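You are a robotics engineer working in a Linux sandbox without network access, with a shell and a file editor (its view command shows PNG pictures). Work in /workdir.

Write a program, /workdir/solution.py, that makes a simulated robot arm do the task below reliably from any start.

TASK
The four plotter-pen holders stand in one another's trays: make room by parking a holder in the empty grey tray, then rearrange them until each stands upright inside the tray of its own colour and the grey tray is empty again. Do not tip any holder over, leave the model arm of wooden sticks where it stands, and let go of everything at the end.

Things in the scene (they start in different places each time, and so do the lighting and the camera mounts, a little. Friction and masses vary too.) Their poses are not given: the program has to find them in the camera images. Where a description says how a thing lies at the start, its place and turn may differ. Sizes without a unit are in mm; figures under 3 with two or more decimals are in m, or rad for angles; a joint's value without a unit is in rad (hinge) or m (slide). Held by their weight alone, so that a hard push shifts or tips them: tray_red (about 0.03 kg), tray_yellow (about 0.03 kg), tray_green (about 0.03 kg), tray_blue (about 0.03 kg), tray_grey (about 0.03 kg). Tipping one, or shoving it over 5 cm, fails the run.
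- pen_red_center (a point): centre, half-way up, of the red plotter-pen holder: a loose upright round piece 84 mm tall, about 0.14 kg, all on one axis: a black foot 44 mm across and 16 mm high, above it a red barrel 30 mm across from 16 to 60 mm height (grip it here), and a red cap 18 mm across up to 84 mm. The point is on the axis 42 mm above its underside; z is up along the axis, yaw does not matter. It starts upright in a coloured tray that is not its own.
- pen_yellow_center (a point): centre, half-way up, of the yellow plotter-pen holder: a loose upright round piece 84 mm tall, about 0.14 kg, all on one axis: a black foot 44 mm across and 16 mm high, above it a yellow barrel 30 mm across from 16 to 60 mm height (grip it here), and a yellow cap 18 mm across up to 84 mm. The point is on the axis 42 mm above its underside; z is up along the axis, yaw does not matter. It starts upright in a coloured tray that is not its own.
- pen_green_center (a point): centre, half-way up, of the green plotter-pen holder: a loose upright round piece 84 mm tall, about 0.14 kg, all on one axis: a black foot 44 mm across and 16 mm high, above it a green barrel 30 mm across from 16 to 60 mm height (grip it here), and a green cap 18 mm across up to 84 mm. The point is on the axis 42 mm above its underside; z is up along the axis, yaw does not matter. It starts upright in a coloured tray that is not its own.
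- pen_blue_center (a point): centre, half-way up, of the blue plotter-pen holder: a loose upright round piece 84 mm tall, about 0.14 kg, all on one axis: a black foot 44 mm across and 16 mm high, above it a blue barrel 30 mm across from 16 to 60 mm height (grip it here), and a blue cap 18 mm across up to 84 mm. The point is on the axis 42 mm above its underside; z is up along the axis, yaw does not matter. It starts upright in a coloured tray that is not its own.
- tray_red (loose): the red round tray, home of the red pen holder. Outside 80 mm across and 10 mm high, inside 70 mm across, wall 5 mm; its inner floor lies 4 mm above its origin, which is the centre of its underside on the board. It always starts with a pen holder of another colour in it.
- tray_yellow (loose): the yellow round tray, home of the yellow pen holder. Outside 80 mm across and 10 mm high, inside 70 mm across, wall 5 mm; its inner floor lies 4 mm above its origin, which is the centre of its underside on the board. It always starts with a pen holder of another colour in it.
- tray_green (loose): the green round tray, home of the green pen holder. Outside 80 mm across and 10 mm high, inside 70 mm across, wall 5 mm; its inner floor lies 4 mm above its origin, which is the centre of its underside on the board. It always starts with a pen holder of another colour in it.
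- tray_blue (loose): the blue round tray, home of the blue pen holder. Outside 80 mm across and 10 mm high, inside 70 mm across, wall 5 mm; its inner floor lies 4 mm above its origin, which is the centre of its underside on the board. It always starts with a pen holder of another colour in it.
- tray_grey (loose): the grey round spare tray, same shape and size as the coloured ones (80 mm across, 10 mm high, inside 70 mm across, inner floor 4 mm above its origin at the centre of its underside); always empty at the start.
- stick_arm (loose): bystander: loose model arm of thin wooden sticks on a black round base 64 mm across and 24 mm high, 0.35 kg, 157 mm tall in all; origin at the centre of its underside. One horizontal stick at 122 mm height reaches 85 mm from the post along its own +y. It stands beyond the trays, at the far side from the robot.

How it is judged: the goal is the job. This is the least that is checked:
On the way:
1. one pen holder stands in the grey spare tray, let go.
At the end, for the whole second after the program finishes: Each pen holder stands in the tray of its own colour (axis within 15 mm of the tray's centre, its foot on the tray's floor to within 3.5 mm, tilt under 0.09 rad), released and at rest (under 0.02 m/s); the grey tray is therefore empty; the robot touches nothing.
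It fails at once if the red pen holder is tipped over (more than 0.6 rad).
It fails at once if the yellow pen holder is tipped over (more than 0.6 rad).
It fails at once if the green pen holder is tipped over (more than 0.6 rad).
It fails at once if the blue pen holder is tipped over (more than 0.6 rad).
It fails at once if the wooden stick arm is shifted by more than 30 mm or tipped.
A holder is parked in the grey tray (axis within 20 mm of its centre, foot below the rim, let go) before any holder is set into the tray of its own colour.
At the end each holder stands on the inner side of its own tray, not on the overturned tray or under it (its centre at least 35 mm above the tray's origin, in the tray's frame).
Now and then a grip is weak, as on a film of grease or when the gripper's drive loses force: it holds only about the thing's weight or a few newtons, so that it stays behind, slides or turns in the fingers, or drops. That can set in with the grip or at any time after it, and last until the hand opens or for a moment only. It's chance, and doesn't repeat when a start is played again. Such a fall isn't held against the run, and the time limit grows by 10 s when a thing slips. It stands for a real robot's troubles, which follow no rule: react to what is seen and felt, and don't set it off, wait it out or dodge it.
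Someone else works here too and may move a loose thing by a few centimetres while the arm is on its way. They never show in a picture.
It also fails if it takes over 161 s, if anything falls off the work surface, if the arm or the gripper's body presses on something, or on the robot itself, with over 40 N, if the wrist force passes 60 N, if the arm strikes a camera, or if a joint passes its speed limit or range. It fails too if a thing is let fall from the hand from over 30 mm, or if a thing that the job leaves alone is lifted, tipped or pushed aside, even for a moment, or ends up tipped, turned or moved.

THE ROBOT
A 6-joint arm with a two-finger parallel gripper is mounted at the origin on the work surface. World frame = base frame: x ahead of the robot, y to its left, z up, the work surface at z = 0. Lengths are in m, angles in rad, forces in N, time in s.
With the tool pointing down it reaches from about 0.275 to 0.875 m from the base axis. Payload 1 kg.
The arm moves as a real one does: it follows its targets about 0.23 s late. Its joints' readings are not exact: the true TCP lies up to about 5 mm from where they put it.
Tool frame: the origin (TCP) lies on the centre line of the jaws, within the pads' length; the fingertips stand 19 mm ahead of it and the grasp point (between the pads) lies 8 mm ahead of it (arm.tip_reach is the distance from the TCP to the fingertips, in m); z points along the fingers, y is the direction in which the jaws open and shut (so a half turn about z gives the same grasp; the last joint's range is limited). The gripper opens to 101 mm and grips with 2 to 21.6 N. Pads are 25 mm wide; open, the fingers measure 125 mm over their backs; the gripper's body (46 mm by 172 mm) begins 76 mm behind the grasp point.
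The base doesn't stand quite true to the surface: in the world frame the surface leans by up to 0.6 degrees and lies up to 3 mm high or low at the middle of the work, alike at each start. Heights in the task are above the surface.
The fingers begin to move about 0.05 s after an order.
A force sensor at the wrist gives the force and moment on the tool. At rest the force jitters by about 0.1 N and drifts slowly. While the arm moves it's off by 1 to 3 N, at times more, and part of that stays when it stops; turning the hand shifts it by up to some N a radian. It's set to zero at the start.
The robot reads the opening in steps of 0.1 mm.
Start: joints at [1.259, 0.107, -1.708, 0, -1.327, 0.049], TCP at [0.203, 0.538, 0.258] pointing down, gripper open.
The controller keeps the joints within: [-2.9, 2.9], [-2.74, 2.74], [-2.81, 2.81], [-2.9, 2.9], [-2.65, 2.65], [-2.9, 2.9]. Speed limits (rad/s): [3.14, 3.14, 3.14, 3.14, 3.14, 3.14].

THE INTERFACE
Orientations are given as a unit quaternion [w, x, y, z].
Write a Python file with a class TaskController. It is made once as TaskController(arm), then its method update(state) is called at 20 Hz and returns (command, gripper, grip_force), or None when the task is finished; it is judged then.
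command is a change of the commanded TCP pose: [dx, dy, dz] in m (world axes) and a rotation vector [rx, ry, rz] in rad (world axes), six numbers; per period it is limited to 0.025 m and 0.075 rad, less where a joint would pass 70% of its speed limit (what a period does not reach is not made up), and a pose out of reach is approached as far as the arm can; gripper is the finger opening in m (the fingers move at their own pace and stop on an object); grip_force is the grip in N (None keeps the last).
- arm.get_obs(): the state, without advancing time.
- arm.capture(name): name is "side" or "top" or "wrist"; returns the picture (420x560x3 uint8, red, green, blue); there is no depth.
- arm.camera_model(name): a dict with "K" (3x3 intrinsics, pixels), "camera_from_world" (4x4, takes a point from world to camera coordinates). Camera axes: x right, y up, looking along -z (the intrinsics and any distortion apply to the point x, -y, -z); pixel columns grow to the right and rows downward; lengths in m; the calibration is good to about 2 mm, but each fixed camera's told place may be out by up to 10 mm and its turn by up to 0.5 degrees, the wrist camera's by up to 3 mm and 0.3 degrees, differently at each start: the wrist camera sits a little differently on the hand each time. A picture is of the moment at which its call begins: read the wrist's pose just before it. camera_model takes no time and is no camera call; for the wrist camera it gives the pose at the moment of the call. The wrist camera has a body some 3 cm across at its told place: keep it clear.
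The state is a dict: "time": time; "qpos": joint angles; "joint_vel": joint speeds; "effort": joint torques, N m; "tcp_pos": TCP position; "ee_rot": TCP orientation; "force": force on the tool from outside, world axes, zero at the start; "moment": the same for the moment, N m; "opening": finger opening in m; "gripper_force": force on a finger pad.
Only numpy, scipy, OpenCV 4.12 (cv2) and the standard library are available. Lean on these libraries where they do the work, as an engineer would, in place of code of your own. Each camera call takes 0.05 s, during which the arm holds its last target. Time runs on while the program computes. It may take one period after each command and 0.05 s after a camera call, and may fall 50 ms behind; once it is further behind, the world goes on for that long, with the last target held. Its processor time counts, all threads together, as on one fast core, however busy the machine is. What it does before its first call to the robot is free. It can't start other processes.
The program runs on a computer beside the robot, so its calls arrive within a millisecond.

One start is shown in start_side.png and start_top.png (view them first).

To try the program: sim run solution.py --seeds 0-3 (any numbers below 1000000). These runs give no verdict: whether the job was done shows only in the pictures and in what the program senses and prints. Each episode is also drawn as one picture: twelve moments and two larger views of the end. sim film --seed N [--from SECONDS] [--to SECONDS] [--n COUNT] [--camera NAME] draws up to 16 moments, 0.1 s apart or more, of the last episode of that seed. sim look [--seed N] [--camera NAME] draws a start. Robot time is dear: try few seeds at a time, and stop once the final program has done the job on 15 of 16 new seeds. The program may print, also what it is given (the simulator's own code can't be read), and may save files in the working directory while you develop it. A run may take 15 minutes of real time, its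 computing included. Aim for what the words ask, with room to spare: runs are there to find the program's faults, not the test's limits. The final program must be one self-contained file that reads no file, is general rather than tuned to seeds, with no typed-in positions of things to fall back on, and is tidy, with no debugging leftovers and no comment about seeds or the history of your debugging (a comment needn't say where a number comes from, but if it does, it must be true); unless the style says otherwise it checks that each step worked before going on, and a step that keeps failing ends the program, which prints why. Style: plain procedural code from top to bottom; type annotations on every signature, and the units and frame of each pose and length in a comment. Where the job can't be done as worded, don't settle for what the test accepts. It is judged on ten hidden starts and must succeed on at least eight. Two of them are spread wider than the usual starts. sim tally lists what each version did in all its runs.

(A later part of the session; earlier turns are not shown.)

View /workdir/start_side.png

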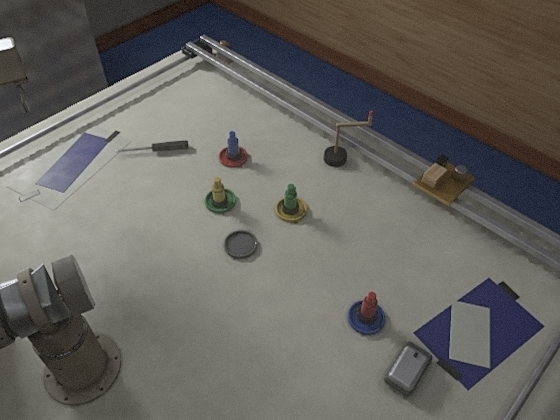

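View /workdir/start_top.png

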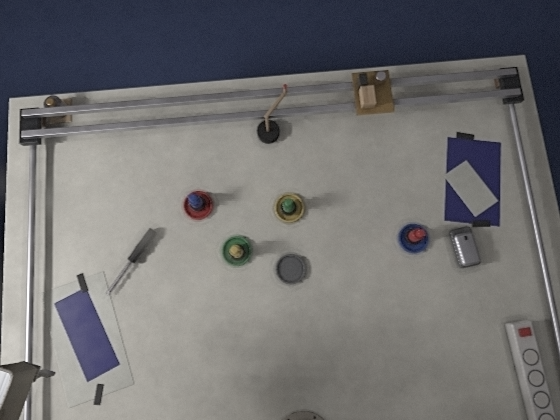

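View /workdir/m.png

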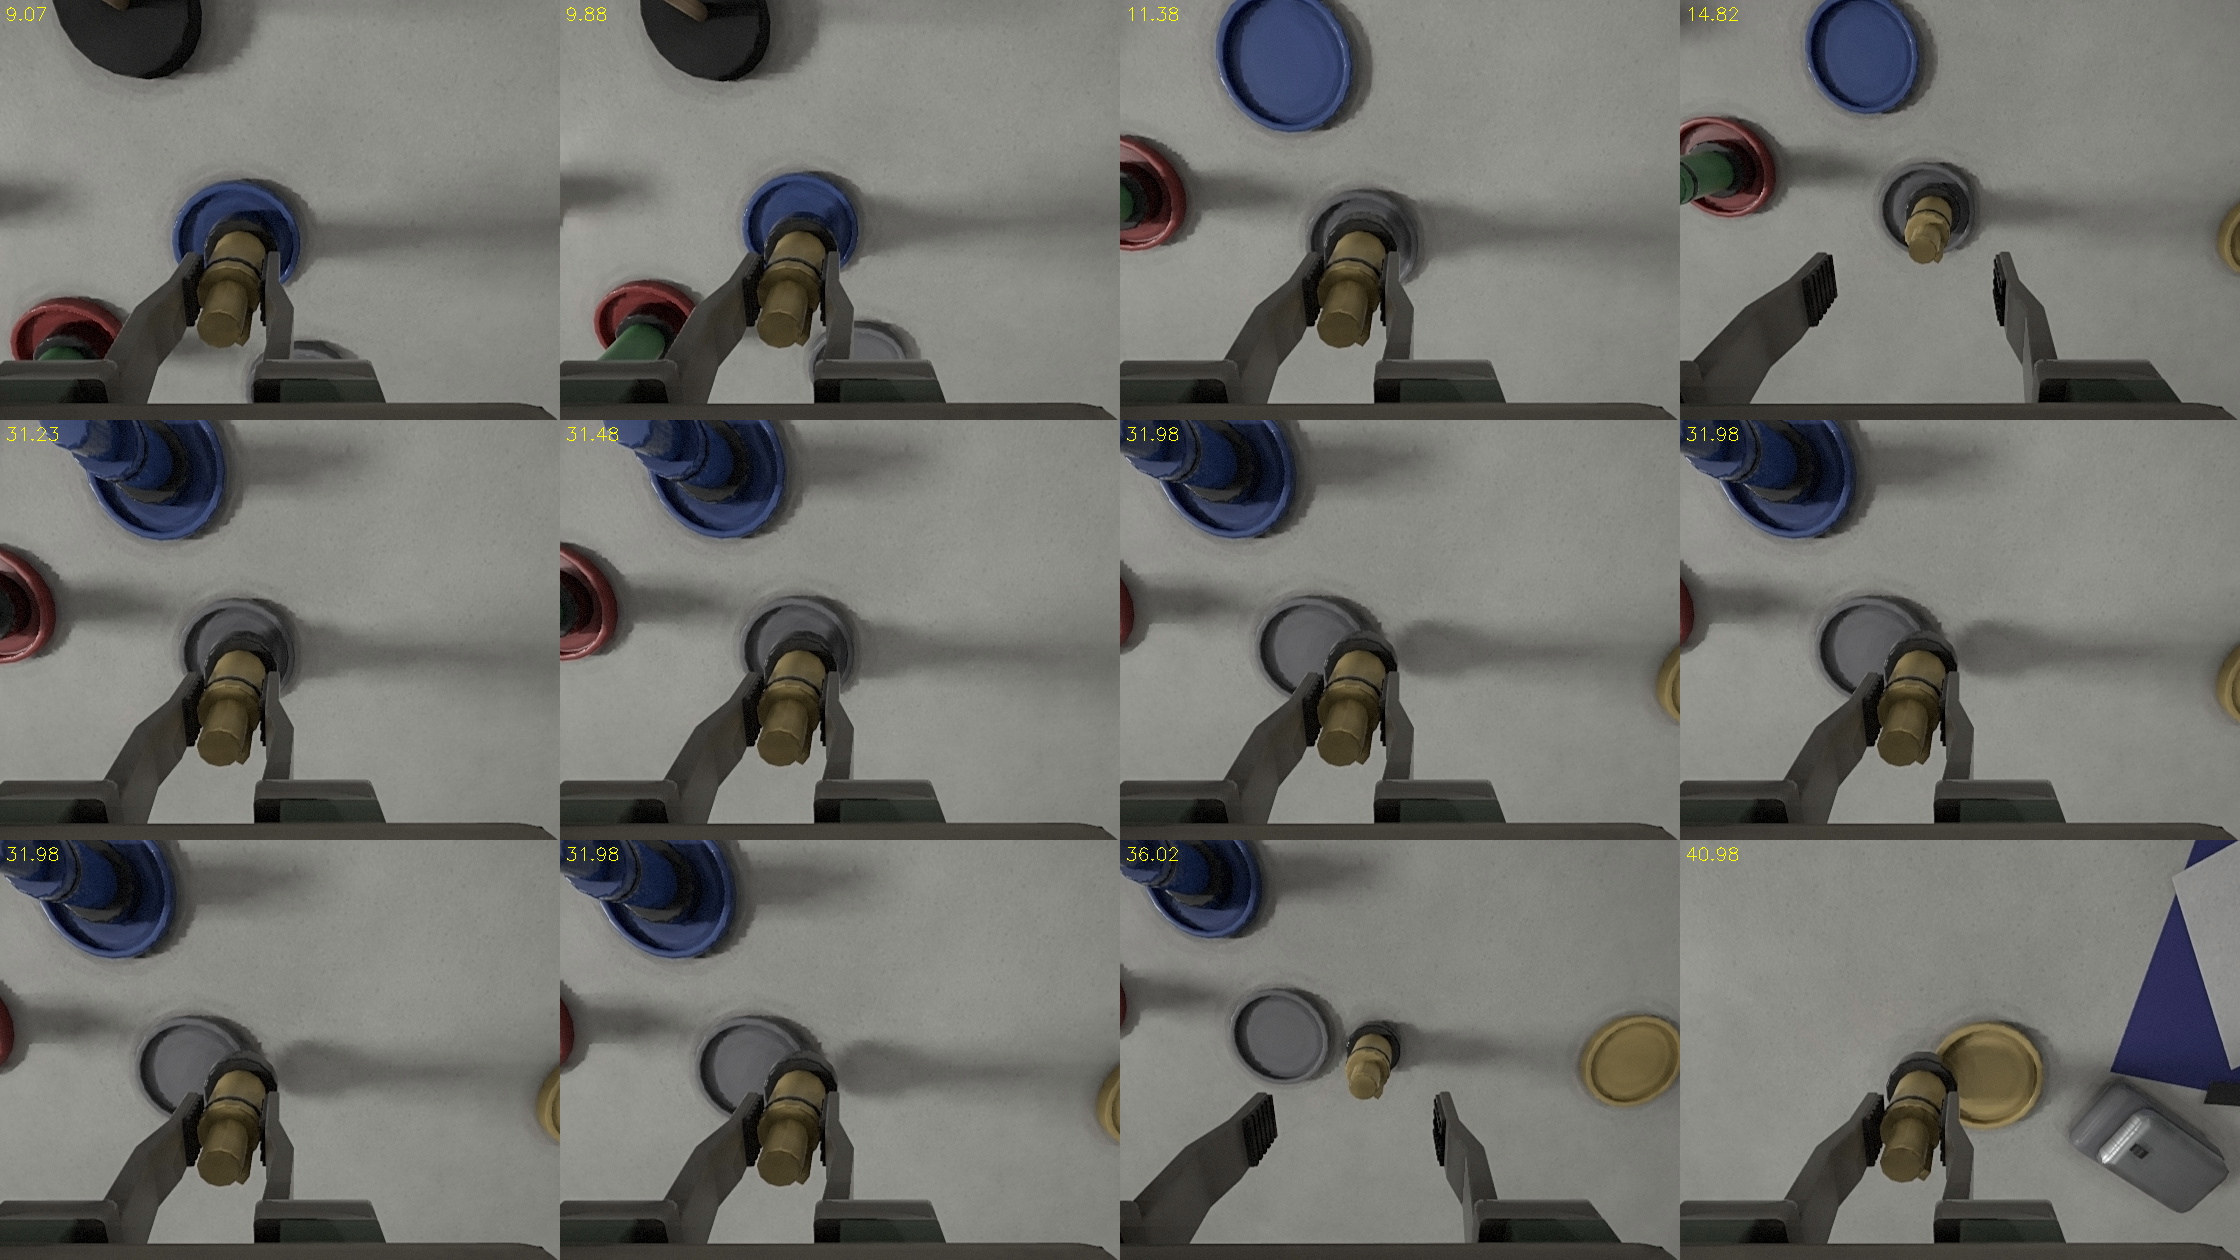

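```bash
cd /workdir; python3 -c "
from an import *
L=load(7610); out=[]
vs=[off.view(min(L['views'],key=lambda v:abs(v[1]['time']-t))) for t in (3.48,11.38,14.8,36)]
P=pickle.load(open('d/probe.pkl','rb'))
vs+=[off.view(('top',P[0][1],P[0][2],cv2.imread(f'pics/look_{i}.png')[...,::-1].copy())) for i in (1,4,15,17)]
for v in vs:
  r,g,b=cv2.split(cv2.GaussianBlur(v.rgb,(0,0),1.5)); out.append(np.clip(128+1000*(b-(r+g)/2)/(g+.05),0,255))
cv2.imwrite('m.png',np.vstack([np.hstack(out[:4]),np.hstack(out[4:])]))
"
```

View /workdir/m.png

```text
[ WARN:0@0.578] global loadsave.cpp:1063 imwrite_ Unsupported depth image for selected encoder is fallbacked to CV_8U.
```

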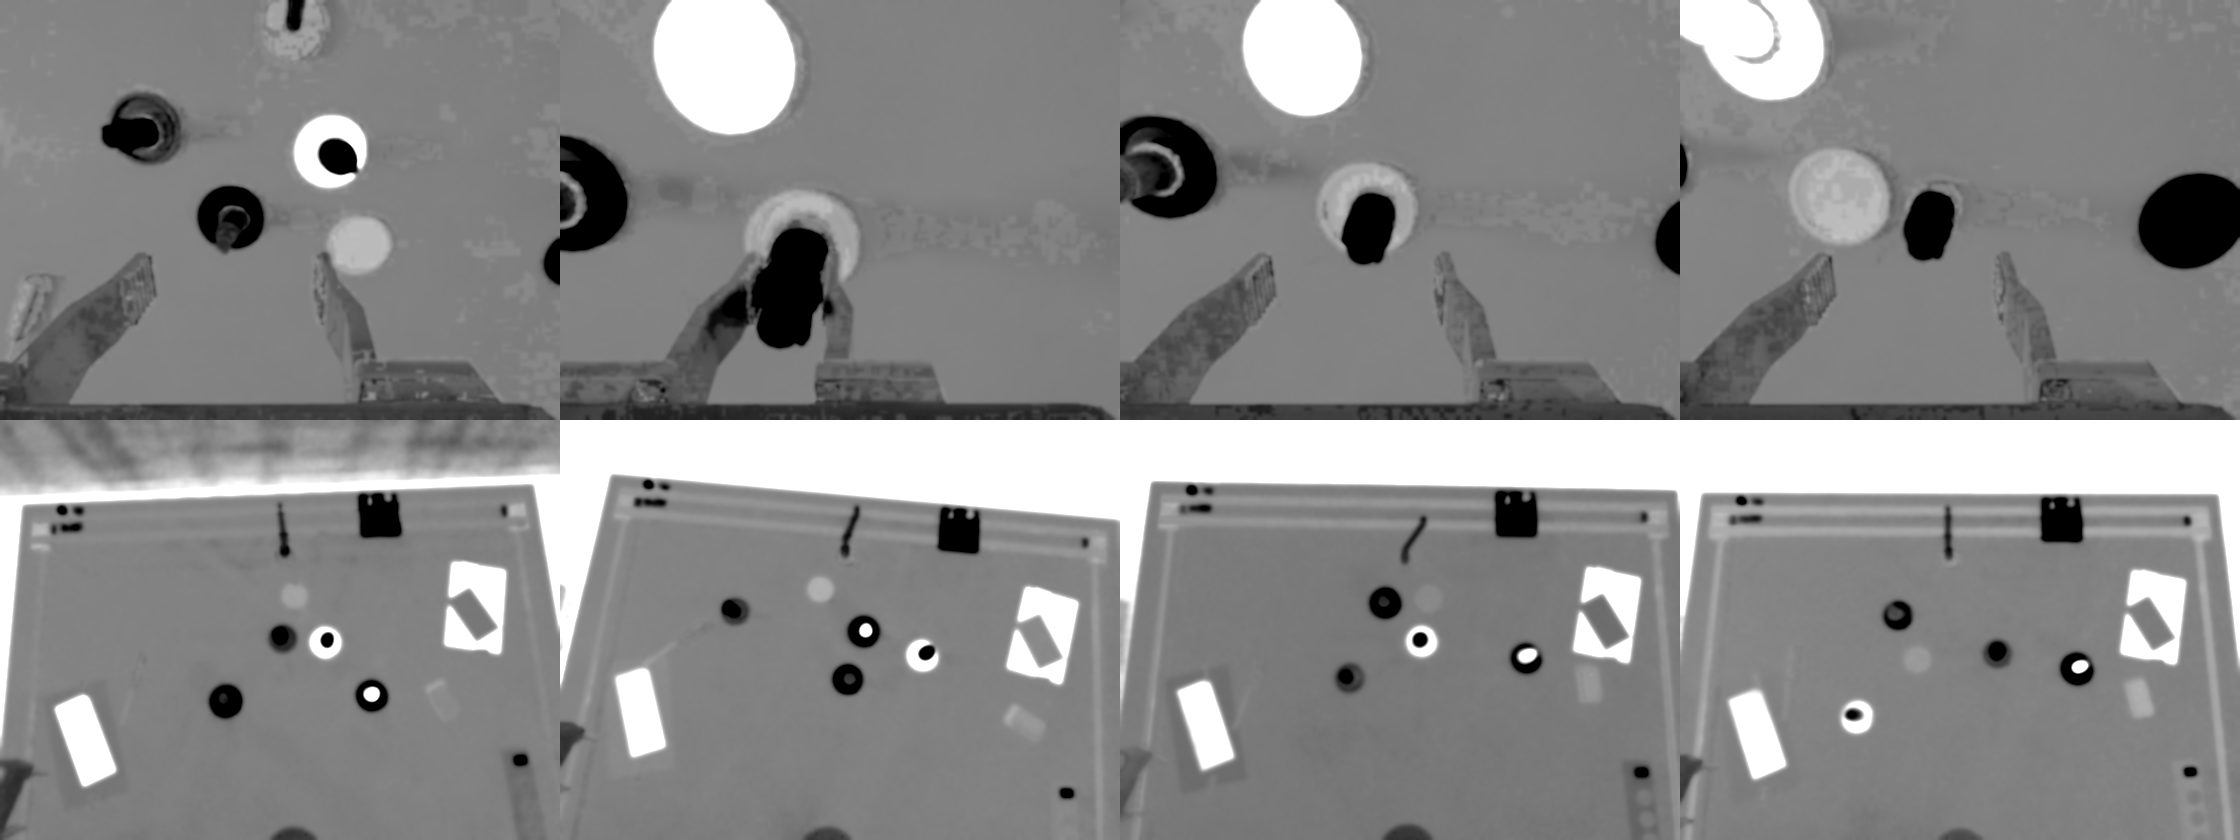

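```bash
cd /workdir; python3 - <<'E'
from an import *
P=pickle.load(open('d/probe.pkl','rb'));o=[]
for i in [1,2,3,4,5,6]+list(range(8,32)):
  v=off.view(('top',P[0][1],P[0][2],cv2.imread(f'pics/look_{i}.png')[...,::-1].copy())); sc=S.map_scene(v)
  r,g,b=cv2.split(cv2.GaussianBlur(v.rgb,(0,0),1.5)); f=(b-(r+g)/2)/(g+.05); d=S.tint_image(v,'dark')
  a=np.arange(24)*np.pi/12; u=np.c_[np.cos(a),np.sin(a),0*a]; p=sc.trays['grey'].pos
  o.append([np.median(S.sample(F,S.project(v,p+.025*u)[None])-S.sample(F,S.project(v,p+.06*u)[None])) for F in (f,d)])
print(np.array(o).T.round(3))
s=open('solution.py').read()
def rep(a,b):
    global s
    assert s.count(a)==1,a
    s=s.replace(a,b)
rep('''    blur: float  # pixels
''','''    blur: float  # pixels
    clear: np.ndarray  # 1 where the scene shows, 0 where the hand or its load hides it
''')
rep('''    tcp = np.array(arm.get_obs()["tcp_pos"])
''','''    state = arm.get_obs()
''')
rep('''    blur = 1.5 if camera == "wrist" else 0.8
    return View(projection, np.linalg.inv(camera_from_world)[:3, 3], tcp, rgb, blur)
''','''    view = View(projection, np.linalg.inv(camera_from_world)[:3, 3], np.array(state["tcp_pos"]), rgb,
                1.5 if camera == "wrist" else 0.8, np.ones(rgb.shape[:2], np.float32))
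    if camera == "wrist":
        rot = Rotation.from_quat(state["ee_rot"], scalar_first=True)
        for points in hand_shapes(state["opening"]):
            fill_hull(view.clear, project(view, view.tcp + rot.apply(points)), 0)
    return view
''')
rep('''def take_view(''','''def hand_shapes(opening: float) -> list[np.ndarray]:
    """Corners (m, tool frame) of the parts of the hand that the wrist camera sees."""
    finger = np.array([(x, opening / 2 + y, z) for x in (-0.014, 0.014)
                       for y, z in ((0.0, 0.021), (0.008, 0.021), (0.0, -0.010), (0.0, -0.050), (0.028, -0.050))])
    body = np.array([(x, y, -0.048) for x in (-0.030, 0.015) for y in (-0.1, 0.1)])
    return [finger, finger * [1.0, -1.0, 1.0], body]


def fill_hull(mask: np.ndarray, pixels: np.ndarray, value: int) -> None:
    """Paint the convex hull of some pixels into a mask."""
    cv2.fillConvexPoly(mask, cv2.convexHull(pixels.round().astype(np.int32)), value)


def take_view(''')
rep('''    phase = np''','''    if tint == "grey":  # darker than the board and, unlike a shadow, slightly bluish
        return -0.25 * cv2.log(value) + 2.0 * np.clip((blue - (red + green) / 2) / value, -0.01, 0.1)
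    phase = np''')
rep('''a length of nearly one."""''','''a length of nearly one.

    The third channel is the view's clear mask.
    """''')
rep('cv2.merge([dx / length, dy / length])','cv2.merge([view.clear * dx / length, view.clear * dy / length, view.clear])')
rep('''    """How well (up to 1) the thing's outline lies on edges when moved by each shift (m, world)."""''',
'''    """How well (up to 1) the thing's outline lies on edges when moved by each shift (m, world).

    Hidden stretches of the outline are left out, as long as enough of it shows.
    """''')
rep("total, count = np.zeros(len(shifts)), 0","total, showing, count = np.zeros(len(shifts)), np.zeros(len(shifts)), 0")
rep('''        total += edges.reshape(len(shifts), -1) @ inward.ravel().astype(np.float32)
''','''        total += edges[..., 0] @ inward[:, 0] + edges[..., 1] @ inward[:, 1]
        showing += edges[..., 2].sum(axis=1)
''')
rep("return total / count","return total / np.maximum(showing, 0.55 * count)")
rep('''(TRAY_RADIUS, 0.0, 0.010, "dark"), taken + [stand])''','''(TRAY_RADIUS, 0.0, 0.010, "grey"), taken + [stand])''')
a=s.index('def measure_slide'); b=s.index('# ------',a)
s=s[:a]+'''def part_pixels(view: View, thing: Thing, part: Part) -> np.ndarray:
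    """The outline of one part of a thing in a picture."""
    points = cylinder_outline(part, view.eye - thing.pos)[0]
    points[:, :2] += points[:, 2:] * thing.lean
    return project(view, thing.pos + points)


def note_grip(view: View, holder: Thing, yaw: float) -> Grip:
    """Record where the holder is in the hand (yaw in rad, world) and how it looks there."""
    inside, around = np.zeros((2, *view.clear.shape), np.uint8)
    for part in holder.parts:
        fill_hull(around if part[3] == "dark" else inside, part_pixels(view, holder, part), 1)
    around = cv2.dilate(around | inside, np.ones((9, 9), np.uint8))
    inside = cv2.erode(inside, np.ones((5, 5), np.uint8))
    return Grip(holder, holder.pos - view.tcp, yaw, view.rgb, inside, around)


def has_shifted(view: View, grip: Grip) -> bool:
    """Whether the holder has slid or turned in the fingers, going by its place in the picture."""
    left, top, width, height = cv2.boundingRect(grip.inside)
    patch = np.s_[top:top + height, left:left + width]
    margin = 25  # pixels
    window = cv2.getRectSubPix(view.rgb[..., 1].copy(), (width + 2 * margin, height + 2 * margin),
                               (left + (width - 1) / 2, top + (height - 1) / 2))
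    likeness = cv2.matchTemplate(window, grip.picture[patch][..., 1].copy(), cv2.TM_CCOEFF_NORMED,
                                 mask=grip.inside[patch])
    _, _, _, best = cv2.minMaxLoc(np.nan_to_num(likeness))
    return bool(np.hypot(best[0] - margin, best[1] - margin) > SLID)


'''+s[b:]
rep('''    slide: float = 0.0  # how far the holder has sunk in the fingers since (m)
''','''    picture: np.ndarray  # from the wrist camera when it was gripped
    inside: np.ndarray  # mask of the barrel and cap in that picture
    around: np.ndarray  # mask of all that the holder hides
''')
rep("SLID = 0.004  # m, a slide in the fingers that calls for a new grip","SLID = 5.0  # pixels, a shift in the fingers that calls for a new grip")
rep("return Grip(holder, holder.pos - view.tcp, yaw)\n","return note_grip(view, holder, yaw)\n")
rep('''            grip.slide = measure_slide(view, grip)
            if abs(grip.slide) > SLID or not holds_barrel(robot):
                return False
''','''            if not holds_barrel(robot) or has_shifted(view, grip):
                return False
            view.clear[grip.around > 0] = 0.0
''')
open('solution.py','w').write(s)
E
cat > rp.py <<'E'
from an import *
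import copy
L=load(sys.argv[1]); V=L['views']; sc=S.map_scene(off.view(V[0])); grip=None; ims=[]
mt=cv2.minMaxLoc; last=[None]
def spy(a): r=mt(a); last[0]=r; return r
cv2.minMaxLoc=spy
for v in V[1:]:
    w=off.view(v); t=v[1]['time']; extra=''
    near=min(sc.holders.values(),key=lambda h:S.gap(h.pos,w.tcp))
    if v[4]=='close_on':
        S.inspect_holder(w,near,.015); grip=S.note_grip(w,near,0); print('GRIP',near.name,grip.offset,near.lean,S.match(w,near,np.zeros((1,3)))); continue
    if v[4]=='reach_down': print('   down',S.locate(w,near,S.level_shifts(.045,.045,.003))[1]); continue
    if v[4]=='carry':
        grip.holder.pos[:2]=(w.tcp+grip.offset)[:2]; S.has_shifted(w,grip); extra='%.2f %s'%(last[0][1],last[0][3]); w.clear[grip.around>0]=0
    s=S.update_scene(w,sc,grip.holder if v[4]=='carry' else None)
    if v[4]=='hover_over': S.inspect_holder(w,near,.018); extra=str(near.lean)
    print('%.2f'%t,v[4],(w.tcp*1000).round(),extra,' '.join('%s%s(%.0f,%.0f)%.2f'%(h.name[:3].replace('gre',h.name[:4]),h.name.split()[1][0].upper(),h.pos[0]*1000,h.pos[1]*1000,s[h.name]) for h in S.all_things(sc) if h.name in s))
    if min(abs(t-x) for x in (3.48,11.38,14.82,22.88))<.02: ims.append((v[3][...,::-1]*(.6+.4*w.clear[...,None])).astype('u1'))
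if ims: cv2.imwrite('m.png',np.hstack(ims))
E
python3 rp.py 7610 | grep -v down | head -120;  python3 rp.py 7610 | grep down | sort | sed -n '1,3p;$p'
```

View /workdir/m.png

```text
[[0.03  0.012 0.053 0.044 0.027 0.026 0.04  0.057 0.03  0.023 0.031 0.015 0.031 0.014 0.076 0.023 0.059 0.026 0.059 0.038 0.052 0.021 0.021 0.044
  0.057 0.013 0.017 0.022 0.025 0.061]
 [0.266 0.263 0.17  0.259 0.254 0.194 0.195 0.254 0.236 0.225 0.255 0.223 0.214 0.246 0.206 0.225 0.263 0.221 0.261 0.191 0.188 0.17  0.234 0.193
  0.208 0.252 0.224 0.254 0.264 0.219]]
3.48 survey [622.  65. 252.]  redH(680,193)0.88 yelH(657,-17)0.81 greeH(577,100)0.84 redT(575,105)0.87 yelT(518,-344)0.50 greeT(682,197)0.76 bluT(656,-16)0.93 greyT(540,-58)0.84 stiA(785,29)0.98
5.22 survey [ 519. -348.  250.]  bluH(521,-347)0.93 yelT(517,-350)0.88 greyT(538,-62)0.87
7.17 hover_over [657. -18. 132.] [0. 0.] yelH(655,-19)0.83 redT(575,104)0.77 greeT(680,198)0.71 bluT(655,-16)0.83 greyT(538,-56)0.48 stiA(783,30)0.92
GRIP yellow holder [-0.0017 -0.0014 -0.0582] [0. 0.] [0.75]
9.62 carry [656. -19.  82.] 0.96 (25, 25) redT(574,103)0.62 bluT(654,-15)0.96 stiA(784,30)0.98
9.88 carry [655. -19.  84.] 0.96 (25, 25) redT(572,104)0.64 bluT(654,-15)0.96 stiA(784,30)0.98
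10.12 carry [648. -26.  85.] 0.97 (25, 25) redT(574,104)0.74 bluT(654,-16)0.96 stiA(782,30)0.91
10.38 carry [632. -40.  86.] 0.96 (25, 25) greeH(575,96)0.64 redT(571,102)0.83 bluT(654,-16)0.95 stiA(783,30)0.69
10.62 carry [613. -54.  86.] 0.96 (25, 25) greeH(575,99)0.76 redT(574,105)0.88 bluT(654,-16)0.95
10.88 carry [591. -60.  86.] 0.95 (25, 25) greeH(576,99)0.65 redT(574,106)0.95 bluT(654,-16)0.95
11.12 carry [568. -61.  86.] 0.94 (25, 25) greeH(576,100)0.53 redT(574,104)0.94 bluT(655,-16)0.95
11.38 carry [549. -60.  86.] 0.95 (25, 25) greeH(574,99)0.48 redT(574,106)0.92 bluT(655,-16)0.95 greyT(537,-57)0.79
11.62 carry [543. -61.  85.] 0.95 (25, 25) greeH(574,99)0.45 redT(573,104)0.88 bluT(655,-16)0.95 greyT(538,-57)0.74
11.88 carry [540. -62.  85.] 0.95 (25, 25) greeH(574,100)0.42 redT(574,106)0.83 bluT(655,-15)0.94 greyT(538,-58)0.75
14.82 hover_over [539. -62. 128.] [0. 0.] yelH(542,-64)0.77 greeH(576,98)0.75 redT(574,105)0.92 yelT(518,-346)0.50 bluT(655,-16)0.95 greyT(540,-59)0.71
16.93 hover_over [ 522. -347.  133.] [0. 0.] bluH(520,-346)0.87 yelT(516,-348)0.77
GRIP blue holder [-0.0007 -0.0013 -0.0582] [0. 0.] [0.8317]
19.38 carry [ 521. -347.   82.] 0.94 (25, 25) yelT(516,-348)0.88
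19.62 carry [ 520. -346.   84.] 0.94 (25, 25) yelT(516,-348)0.87
19.88 carry [ 525. -339.   85.] 0.94 (25, 25) yelT(515,-348)0.87
20.12 carry [ 535. -320.   85.] 0.93 (25, 25) yelT(516,-348)0.79
20.38 carry [ 545. -298.   85.] 0.93 (25, 25) yelT(516,-348)0.88
20.62 carry [ 551. -276.   85.] 0.92 (25, 25) yelT(516,-348)0.87
20.88 carry [ 559. -254.   85.] 0.92 (25, 25) yelT(517,-348)0.88 greyT(538,-59)0.54
21.12 carry [ 568. -232.   85.] 0.92 (25, 25) yelH(542,-66)0.53 yelT(516,-348)0.88 greyT(539,-60)0.80
21.38 carry [ 580. -211.   85.] 0.92 (25, 25) yelH(542,-68)0.78 yelT(516,-348)0.89 greyT(539,-59)0.75
21.62 carry [ 590. -189.   85.] 0.92 (25, 25) yelH(541,-67)0.66 yelT(516,-347)0.89 bluT(654,-15)0.66 greyT(539,-61)0.76
21.88 carry [ 601. -168.   85.] 0.91 (25, 25) yelH(542,-66)0.46 yelT(516,-346)0.89 bluT(654,-16)0.94 greyT(539,-63)0.67
22.12 carry [ 612. -146.   85.] 0.89 (25, 25) yelT(518,-345)0.84 bluT(654,-15)0.94 greyT(539,-59)0.45
22.38 carry [ 623. -125.   85.] 0.89 (25, 25) yelT(518,-346)0.58 bluT(654,-16)0.92
22.62 carry [ 633. -103.   85.] 0.86 (25, 25) redT(576,105)0.43 yelT(520,-350)0.45 bluT(654,-16)0.93 stiA(784,30)0.40
22.88 carry [644. -82.  85.] 0.84 (25, 25) redT(571,103)0.49 yelT(518,-346)0.63 bluT(654,-16)0.93 stiA(783,31)0.66
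23.12 carry [652. -64.  85.] 0.85 (25, 25) redT(573,105)0.51 yelT(519,-346)0.46 bluT(654,-16)0.95 stiA(784,31)0.89
23.38 carry [653. -55.  85.] 0.85 (25, 25) redT(573,105)0.55 bluT(654,-16)0.95 stiA(784,30)0.97
23.62 carry [656. -45.  85.] 0.87 (25, 25) redT(572,102)0.71 bluT(655,-15)0.91 stiA(783,30)0.97
23.88 carry [658. -26.  85.] 0.89 (25, 25) redT(573,103)0.63 bluT(653,-16)0.96 stiA(783,30)0.97
24.12 carry [656. -16.  85.] 0.90 (25, 25) redT(573,105)0.63 bluT(653,-15)0.96 stiA(784,30)0.98
24.38 carry [656. -15.  85.] 0.90 (25, 25) redT(574,105)0.61 bluT(653,-15)0.96 stiA(784,30)0.98
27.18 hover_over [655. -16. 127.] [0. 0.] bluH(657,-17)0.78 redT(574,105)0.74 greeT(680,198)0.71 bluT(654,-16)0.89 greyT(539,-57)0.44 stiA(784,30)0.96
28.77 hover_over [543. -62. 133.] [0. 0.] yelH(541,-63)0.78 greeH(576,99)0.72 bluH(657,-17)0.80 redT(574,105)0.89 yelT(517,-346)0.58 bluT(656,-16)0.87 greyT(540,-59)0.71
GRIP yellow holder [-0.0007 -0.0059 -0.0581] [0.   0.14] [0.7411]
31.23 carry [542. -63.  81.] 0.99 (25, 25) bluH(656,-15)0.86 redT(573,104)0.80 bluT(656,-14)0.86 greyT(538,-58)0.75
31.48 carry [541. -64.  84.] 0.98 (25, 25) bluH(657,-15)0.85 redT(574,106)0.83 bluT(656,-15)0.86 greyT(539,-58)0.76
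31.73 carry [541. -73.  85.] 0.99 (25, 25) bluH(656,-16)0.83 redT(574,104)0.69 bluT(656,-15)0.80 greyT(538,-62)0.76
31.98 carry [541. -95.  85.] 0.98 (25, 25) bluH(657,-15)0.76 yelT(517,-347)0.48 bluT(656,-15)0.83 greyT(540,-62)0.81
36.02 hover_over [ 527. -132.  127.] [0. 0.] yelH(532,-134)0.63 bluH(657,-16)0.74 yelT(517,-347)0.88 bluT(655,-16)0.85 greyT(539,-62)0.79
36.27 hover_over [ 530. -133.  130.] [0. 0.] yelH(532,-134)0.85 bluH(658,-16)0.74 yelT(517,-348)0.87 bluT(654,-16)0.82 greyT(539,-62)0.78
GRIP yellow holder [-0.0026 -0.0025 -0.0581] [0. 0.] [0.8023]
38.73 carry [ 533. -135.   81.] 0.98 (25, 25) bluH(656,-14)0.53 yelT(517,-348)0.89 bluT(654,-14)0.72 greyT(539,-61)0.78
38.98 carry [ 532. -135.   84.] 0.98 (25, 25) bluH(656,-15)0.56 yelT(517,-348)0.88 bluT(654,-15)0.73 greyT(539,-61)0.77
39.23 carry [ 530. -144.   86.] 0.98 (25, 25) bluH(656,-16)0.43 yelT(517,-348)0.88 bluT(655,-14)0.65 greyT(539,-61)0.74
39.48 carry [ 524. -164.   85.] 0.98 (25, 25) yelT(517,-347)0.87 bluT(655,-15)0.49 greyT(539,-61)0.78
39.73 carry [ 522. -187.   85.] 0.98 (25, 25) yelT(517,-347)0.87 greyT(539,-59)0.73
39.98 carry [ 522. -211.   85.] 0.98 (25, 25) yelT(517,-348)0.88 greyT(539,-61)0.76
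40.23 carry [ 523. -235.   85.] 0.98 (25, 25) yelT(516,-348)0.88 greyT(539,-61)0.65
40.48 carry [ 523. -259.   85.] 0.98 (25, 25) yelT(516,-348)0.88 greyT(538,-71)0.42
40.73 carry [ 523. -283.   85.] 0.98 (25, 25) yelT(516,-348)0.87
40.98 carry [ 523. -307.   85.] 0.98 (25, 25) yelT(516,-348)0.87
41.23 carry [ 522. -330.   85.] 0.97 (25, 25) yelT(516,-348)0.87
41.48 carry [ 520. -342.   85.] 0.97 (25, 25) yelT(516,-348)0.87
41.73 carry [ 519. -346.   85.] 0.97 (25, 25) yelT(516,-348)0.87
44.48 hover_over [ 522. -348.  127.] [0. 0.] yelH(518,-349)0.75 yelT(516,-349)0.78
47.02 hover_over [577.  97. 132.] [0. 0.] redH(678,195)0.83 greeH(576,100)0.78 bluH(658,-15)0.75 redT(574,105)0.85 greeT(682,198)0.74 bluT(655,-14)0.86 greyT(542,-60)0.66
GRIP green holder [-0.0017 -0.0009 -0.0581] [0. 0.] [0.7271]
49.48 carry [576. 100.  81.] 0.96 (25, 25) redH(678,196)0.81 bluH(657,-15)0.74 redT(572,105)0.96 greeT(681,199)0.74 bluT(655,-16)0.83 greyT(540,-55)0.81
49.73 carry [575. 100.  84.] 0.96 (25, 25) redH(678,196)0.80 bluH(657,-15)0.74 redT(572,105)0.96 greeT(681,200)0.69 bluT(655,-16)0.85 greyT(540,-55)0.81
49.98 carry [566.  96.  85.] 0.96 (25, 25) redH(678,196)0.82 bluH(657,-15)0.74 redT(573,105)0.96 greeT(681,198)0.79 bluT(655,-14)0.83 greyT(540,-55)0.80
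50.23 carry [547.  87.  86.] 0.95 (25, 25) redH(678,196)0.55 bluH(657,-15)0.80 redT(573,105)0.96 greeT(681,199)0.63 bluT(655,-16)0.76 greyT(540,-56)0.81
50.48 carry [527.  76.  86.] 0.94 (25, 25) bluH(657,-14)0.74 redT(573,105)0.96 bluT(656,-15)0.96 greyT(539,-56)0.79
50.73 carry [510.  61.  86.] 0.93 (25, 25) bluH(657,-16)0.42 redT(574,105)0.96 bluT(656,-16)0.78 greyT(539,-56)0.75
50.98 carry [503.  39.  85.] 0.93 (25, 25) bluH(634,-27)0.49 redT(574,105)0.95 bluT(655,-16)0.69 greyT(539,-56)0.70
51.23 carry [502.  16.  85.] 0.92 (25, 25) bluH(634,-30)0.48 redT(574,105)0.94 bluT(656,-16)0.66 greyT(539,-57)0.70
51.48 carry [505.  -7.  85.] 0.93 (25, 25) bluH(637,-36)0.47 redT(574,106)0.95 bluT(654,-15)0.68 greyT(539,-57)0.73
51.73 carry [515. -28.  85.] 0.93 (25, 25) bluH(657,-16)0.62 redT(574,106)0.96 bluT(656,-15)0.83 greyT(540,-58)0.77
51.98 carry [529. -46.  85.] 0.94 (25, 25) bluH(657,-16)0.81 redT(573,106)0.96 bluT(655,-15)0.95 greyT(540,-58)0.75
52.23 carry [538. -54.  85.] 0.95 (25, 25) bluH(657,-16)0.78 redT(573,106)0.91 bluT(656,-14)0.89 greyT(539,-58)0.76
52.48 carry [541. -61.  85.] 0.95 (25, 25) bluH(657,-15)0.82 redT(573,106)0.83 bluT(656,-15)0.83 greyT(539,-58)0.77
55.42 hover_over [540. -60. 128.] [0. 0.] greeH(544,-64)0.77 bluH(657,-17)0.79 redT(574,105)0.95 yelT(518,-346)0.48 bluT(655,-16)0.84 greyT(539,-59)0.78
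57.58 hover_over [679. 195. 133.] [0. 0.] redH(678,194)0.92 greeH(550,-58)0.58 bluH(658,-13)0.67 redT(577,106)0.52 greeT(680,197)0.76 bluT(655,-14)0.77 greyT(541,-55)0.62 stiA(782,30)0.91
GRIP red holder [-0.0012 -0.0013 -0.0581] [0. 0.] [0.8292]
60.08 carry [679. 195.  82.] 0.91 (25, 25) bluH(657,-15)0.55 redT(573,106)0.46 greeT(679,198)0.91 bluT(655,-16)0.95 stiA(783,29)0.98
60.33 carry [678. 194.  84.] 0.91 (25, 25) bluH(658,-15)0.55 redT(572,103)0.48 greeT(680,198)0.90 bluT(655,-15)0.95 stiA(783,29)0.98
60.58 carry [671. 188.  85.] 0.92 (25, 25) bluH(658,-14)0.61 redT(574,106)0.53 greeT(680,197)0.90 bluT(655,-16)0.95 stiA(783,29)0.94
60.83 carry [654. 176.  86.] 0.90 (25, 25) bluH(657,-13)0.71 redT(572,105)0.63 greeT(680,197)0.90 bluT(655,-15)0.94 greyT(544,-62)0.43 stiA(783,29)0.84
61.08 carry [633. 165.  86.] 0.89 (25, 25) greeH(545,-60)0.42 bluH(657,-14)0.72 redT(573,106)0.80 greeT(680,197)0.89 bluT(655,-14)0.91 greyT(541,-56)0.59 stiA(783,29)0.69
61.33 carry [614. 151.  86.] 0.88 (25, 25) greeH(545,-61)0.54 bluH(658,-15)0.69 redT(573,106)0.88 greeT(680,197)0.88 bluT(655,-16)0.86 greyT(540,-56)0.67
61.58 carry [597. 134.  86.] 0.88 (25, 25) greeH(545,-62)0.72 bluH(658,-15)0.70 redT(574,106)0.83 greeT(680,198)0.87 bluT(655,-15)0.84 greyT(539,-56)0.68
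61.83 carry [583. 117.  86.] 0.89 (25, 25) greeH(543,-61)0.73 bluH(658,-15)0.67 redT(572,106)0.96 greeT(680,198)0.84 bluT(655,-16)0.83 greyT(538,-57)0.61
62.08 carry [577. 107.  85.] 0.90 (25, 25) greeH(543,-61)0.76 bluH(657,-15)0.70 redT(572,106)0.96 greeT(681,198)0.83 bluT(654,-14)0.82 greyT(540,-56)0.71
65.03 hover_over [575. 107. 127.] [0. 0.] redH(575,106)0.75 greeH(543,-62)0.80 bluH(658,-15)0.76 redT(574,105)0.89 greeT(681,198)0.88 bluT(655,-15)0.85 greyT(540,-56)0.69
66.78 hover_over [544. -62. 132.] [0. 0.] redH(577,104)0.64 greeH(543,-64)0.79 bluH(657,-17)0.79 redT(574,105)0.90 yelT(518,-346)0.56 bluT(655,-16)0.88 greyT(539,-59)0.76
GRIP green holder [-0.0002 -0.0014 -0.0581] [0. 0.] [0.7403]
69.22 carry [544. -64.  81.] 0.96 (25, 25) redH(562,74)0.41 bluH(656,-15)0.86 redT(573,104)0.78 bluT(655,-14)0.82 greyT(539,-58)0.77
69.47 carry [543. -64.  84.] 0.96 (25, 25) redH(561,75)0.43 bluH(657,-15)0.85 redT(573,106)0.83 bluT(655,-14)0.82 greyT(539,-58)0.75
69.72 carry [539. -56.  85.] 0.96 (25, 25) redH(561,75)0.41 bluH(657,-15)0.80 redT(573,106)0.91 bluT(655,-14)0.89 greyT(539,-58)0.77
69.97 carry [528. -38.  85.] 0.95 (25, 25) redH(576,105)0.71 bluH(657,-15)0.83 redT(574,106)0.96 bluT(656,-15)0.96 greyT(540,-58)0.74
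70.22 carry [513. -19.  85.] 0.94 (25, 25) redH(577,105)0.70 bluH(657,-17)0.53 redT(574,105)0.95 bluT(656,-15)0.83 greyT(540,-58)0.77
70.47 carry [503.   2.  85.] 0.93 (25, 25) redH(576,106)0.66 bluH(638,-35)0.46 redT(573,106)0.83 bluT(656,-15)0.66 greyT(539,-57)0.73
70.72 carry [494.  23.  85.] 0.93 (25, 25) redH(576,106)0.68 bluH(627,-24)0.42 redT(574,105)0.84 greyT(540,-62)0.66
70.97 carry [485.  45.  85.] 0.94 (25, 25) redH(576,105)0.82 redT(574,106)0.79 greyT(539,-62)0.68
71.22 carry [482.  68.  85.] 0.93 (25, 25) redH(576,106)0.74 redT(574,105)0.86 greyT(539,-56)0.76
71.47 carry [481.  92.  85.] 0.93 (25, 25) redH(577,104)0.66 redT(574,105)0.95 greyT(539,-56)0.78
71.72 carry [483. 116.  85.] 0.92 (25, 25) redH(575,106)0.61 redT(574,105)0.97 greyT(539,-56)0.80
71.97 carry [491. 138.  85.] 0.91 (25, 25) redH(576,106)0.63 redT(574,106)0.97 greyT(539,-56)0.83
72.22 carry [503. 158.  85.] 0.92 (25, 25) redH(576,108)0.63 redT(574,106)0.97 bluT(655,-14)0.46 greyT(539,-56)0.72
72.47 carry [519. 175.  85.] 0.92 (25, 25) redH(575,105)0.69 redT(573,105)0.95 bluT(656,-15)0.46 greyT(539,-56)0.60
72.72 carry [539. 188.  85.] 0.94 (25, 25) redH(577,106)0.78 redT(573,106)0.85 greeT(681,198)0.78 bluT(655,-16)0.58 greyT(539,-55)0.50
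72.97 carry [561. 197.  85.] 0.94 (25, 25) redH(576,107)0.76 redT(573,105)0.84 greeT(681,197)0.90 bluT(655,-16)0.66 greyT(540,-55)0.46
73.22 carry [584. 200.  85.] 0.94 (25, 25) redH(576,107)0.71 redT(574,106)0.86 greeT(680,197)0.91 bluT(655,-16)0.67 greyT(539,-55)0.49
73.47 carry [608. 200.  85.] 0.94 (25, 25) redH(576,105)0.67 redT(573,105)0.83 greeT(680,197)0.91 bluT(655,-16)0.75 greyT(539,-55)0.52
73.72 carry [632. 200.  85.] 0.94 (25, 25) redH(575,107)0.75 bluH(647,15)0.40 redT(573,106)0.96 greeT(680,197)0.91 bluT(655,-16)0.83 greyT(540,-55)0.47 stiA(783,29)0.49
73.97 carry [656. 200.  85.] 0.93 (25, 25) redH(577,106)0.48 redT(572,106)0.75 greeT(680,197)0.91 bluT(655,-16)0.91 greyT(543,-59)0.47 stiA(783,28)0.71
74.22 carry [675. 198.  84.] 0.93 (25, 25) bluH(657,-14)0.56 redT(572,105)0.55 greeT(680,198)0.90 bluT(655,-16)0.95 stiA(782,29)0.97
74.47 carry [681. 197.  85.] 0.93 (25, 25) bluH(658,-14)0.54 redT(572,104)0.50 greeT(679,198)0.90 bluT(655,-16)0.95 stiA(783,28)0.97
77.33 hover_over [680. 197. 127.] [0. 0.] greeH(684,196)0.76 bluH(658,-14)0.65 redT(576,105)0.47 greeT(680,197)0.84 bluT(655,-14)0.80 greyT(542,-56)0.70 stiA(782,30)0.90
78.62 survey [626.  78. 249.]  redH(577,105)0.75 greeH(685,196)0.77 bluH(657,-17)0.65 redT(574,105)0.95 greeT(682,196)0.86 bluT(656,-16)0.96 greyT(542,-58)0.84 stiA(784,29)0.98
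80.38 survey [ 518. -346.  250.]  yelH(516,-349)0.55 yelT(518,-350)0.88 greyT(539,-62)0.87
80.47 survey [ 518. -347.  250.]  yelH(516,-349)0.58 yelT(517,-351)0.88 greyT(539,-63)0.87
81.72 hover_over [ 521. -352.  133.] [0. 0.] yelH(517,-350)0.74 yelT(516,-349)0.80
   down 0.6987614627833172
   down 0.7032971178710579
   down 0.734022556834142
   down 0.9252315227139823
```

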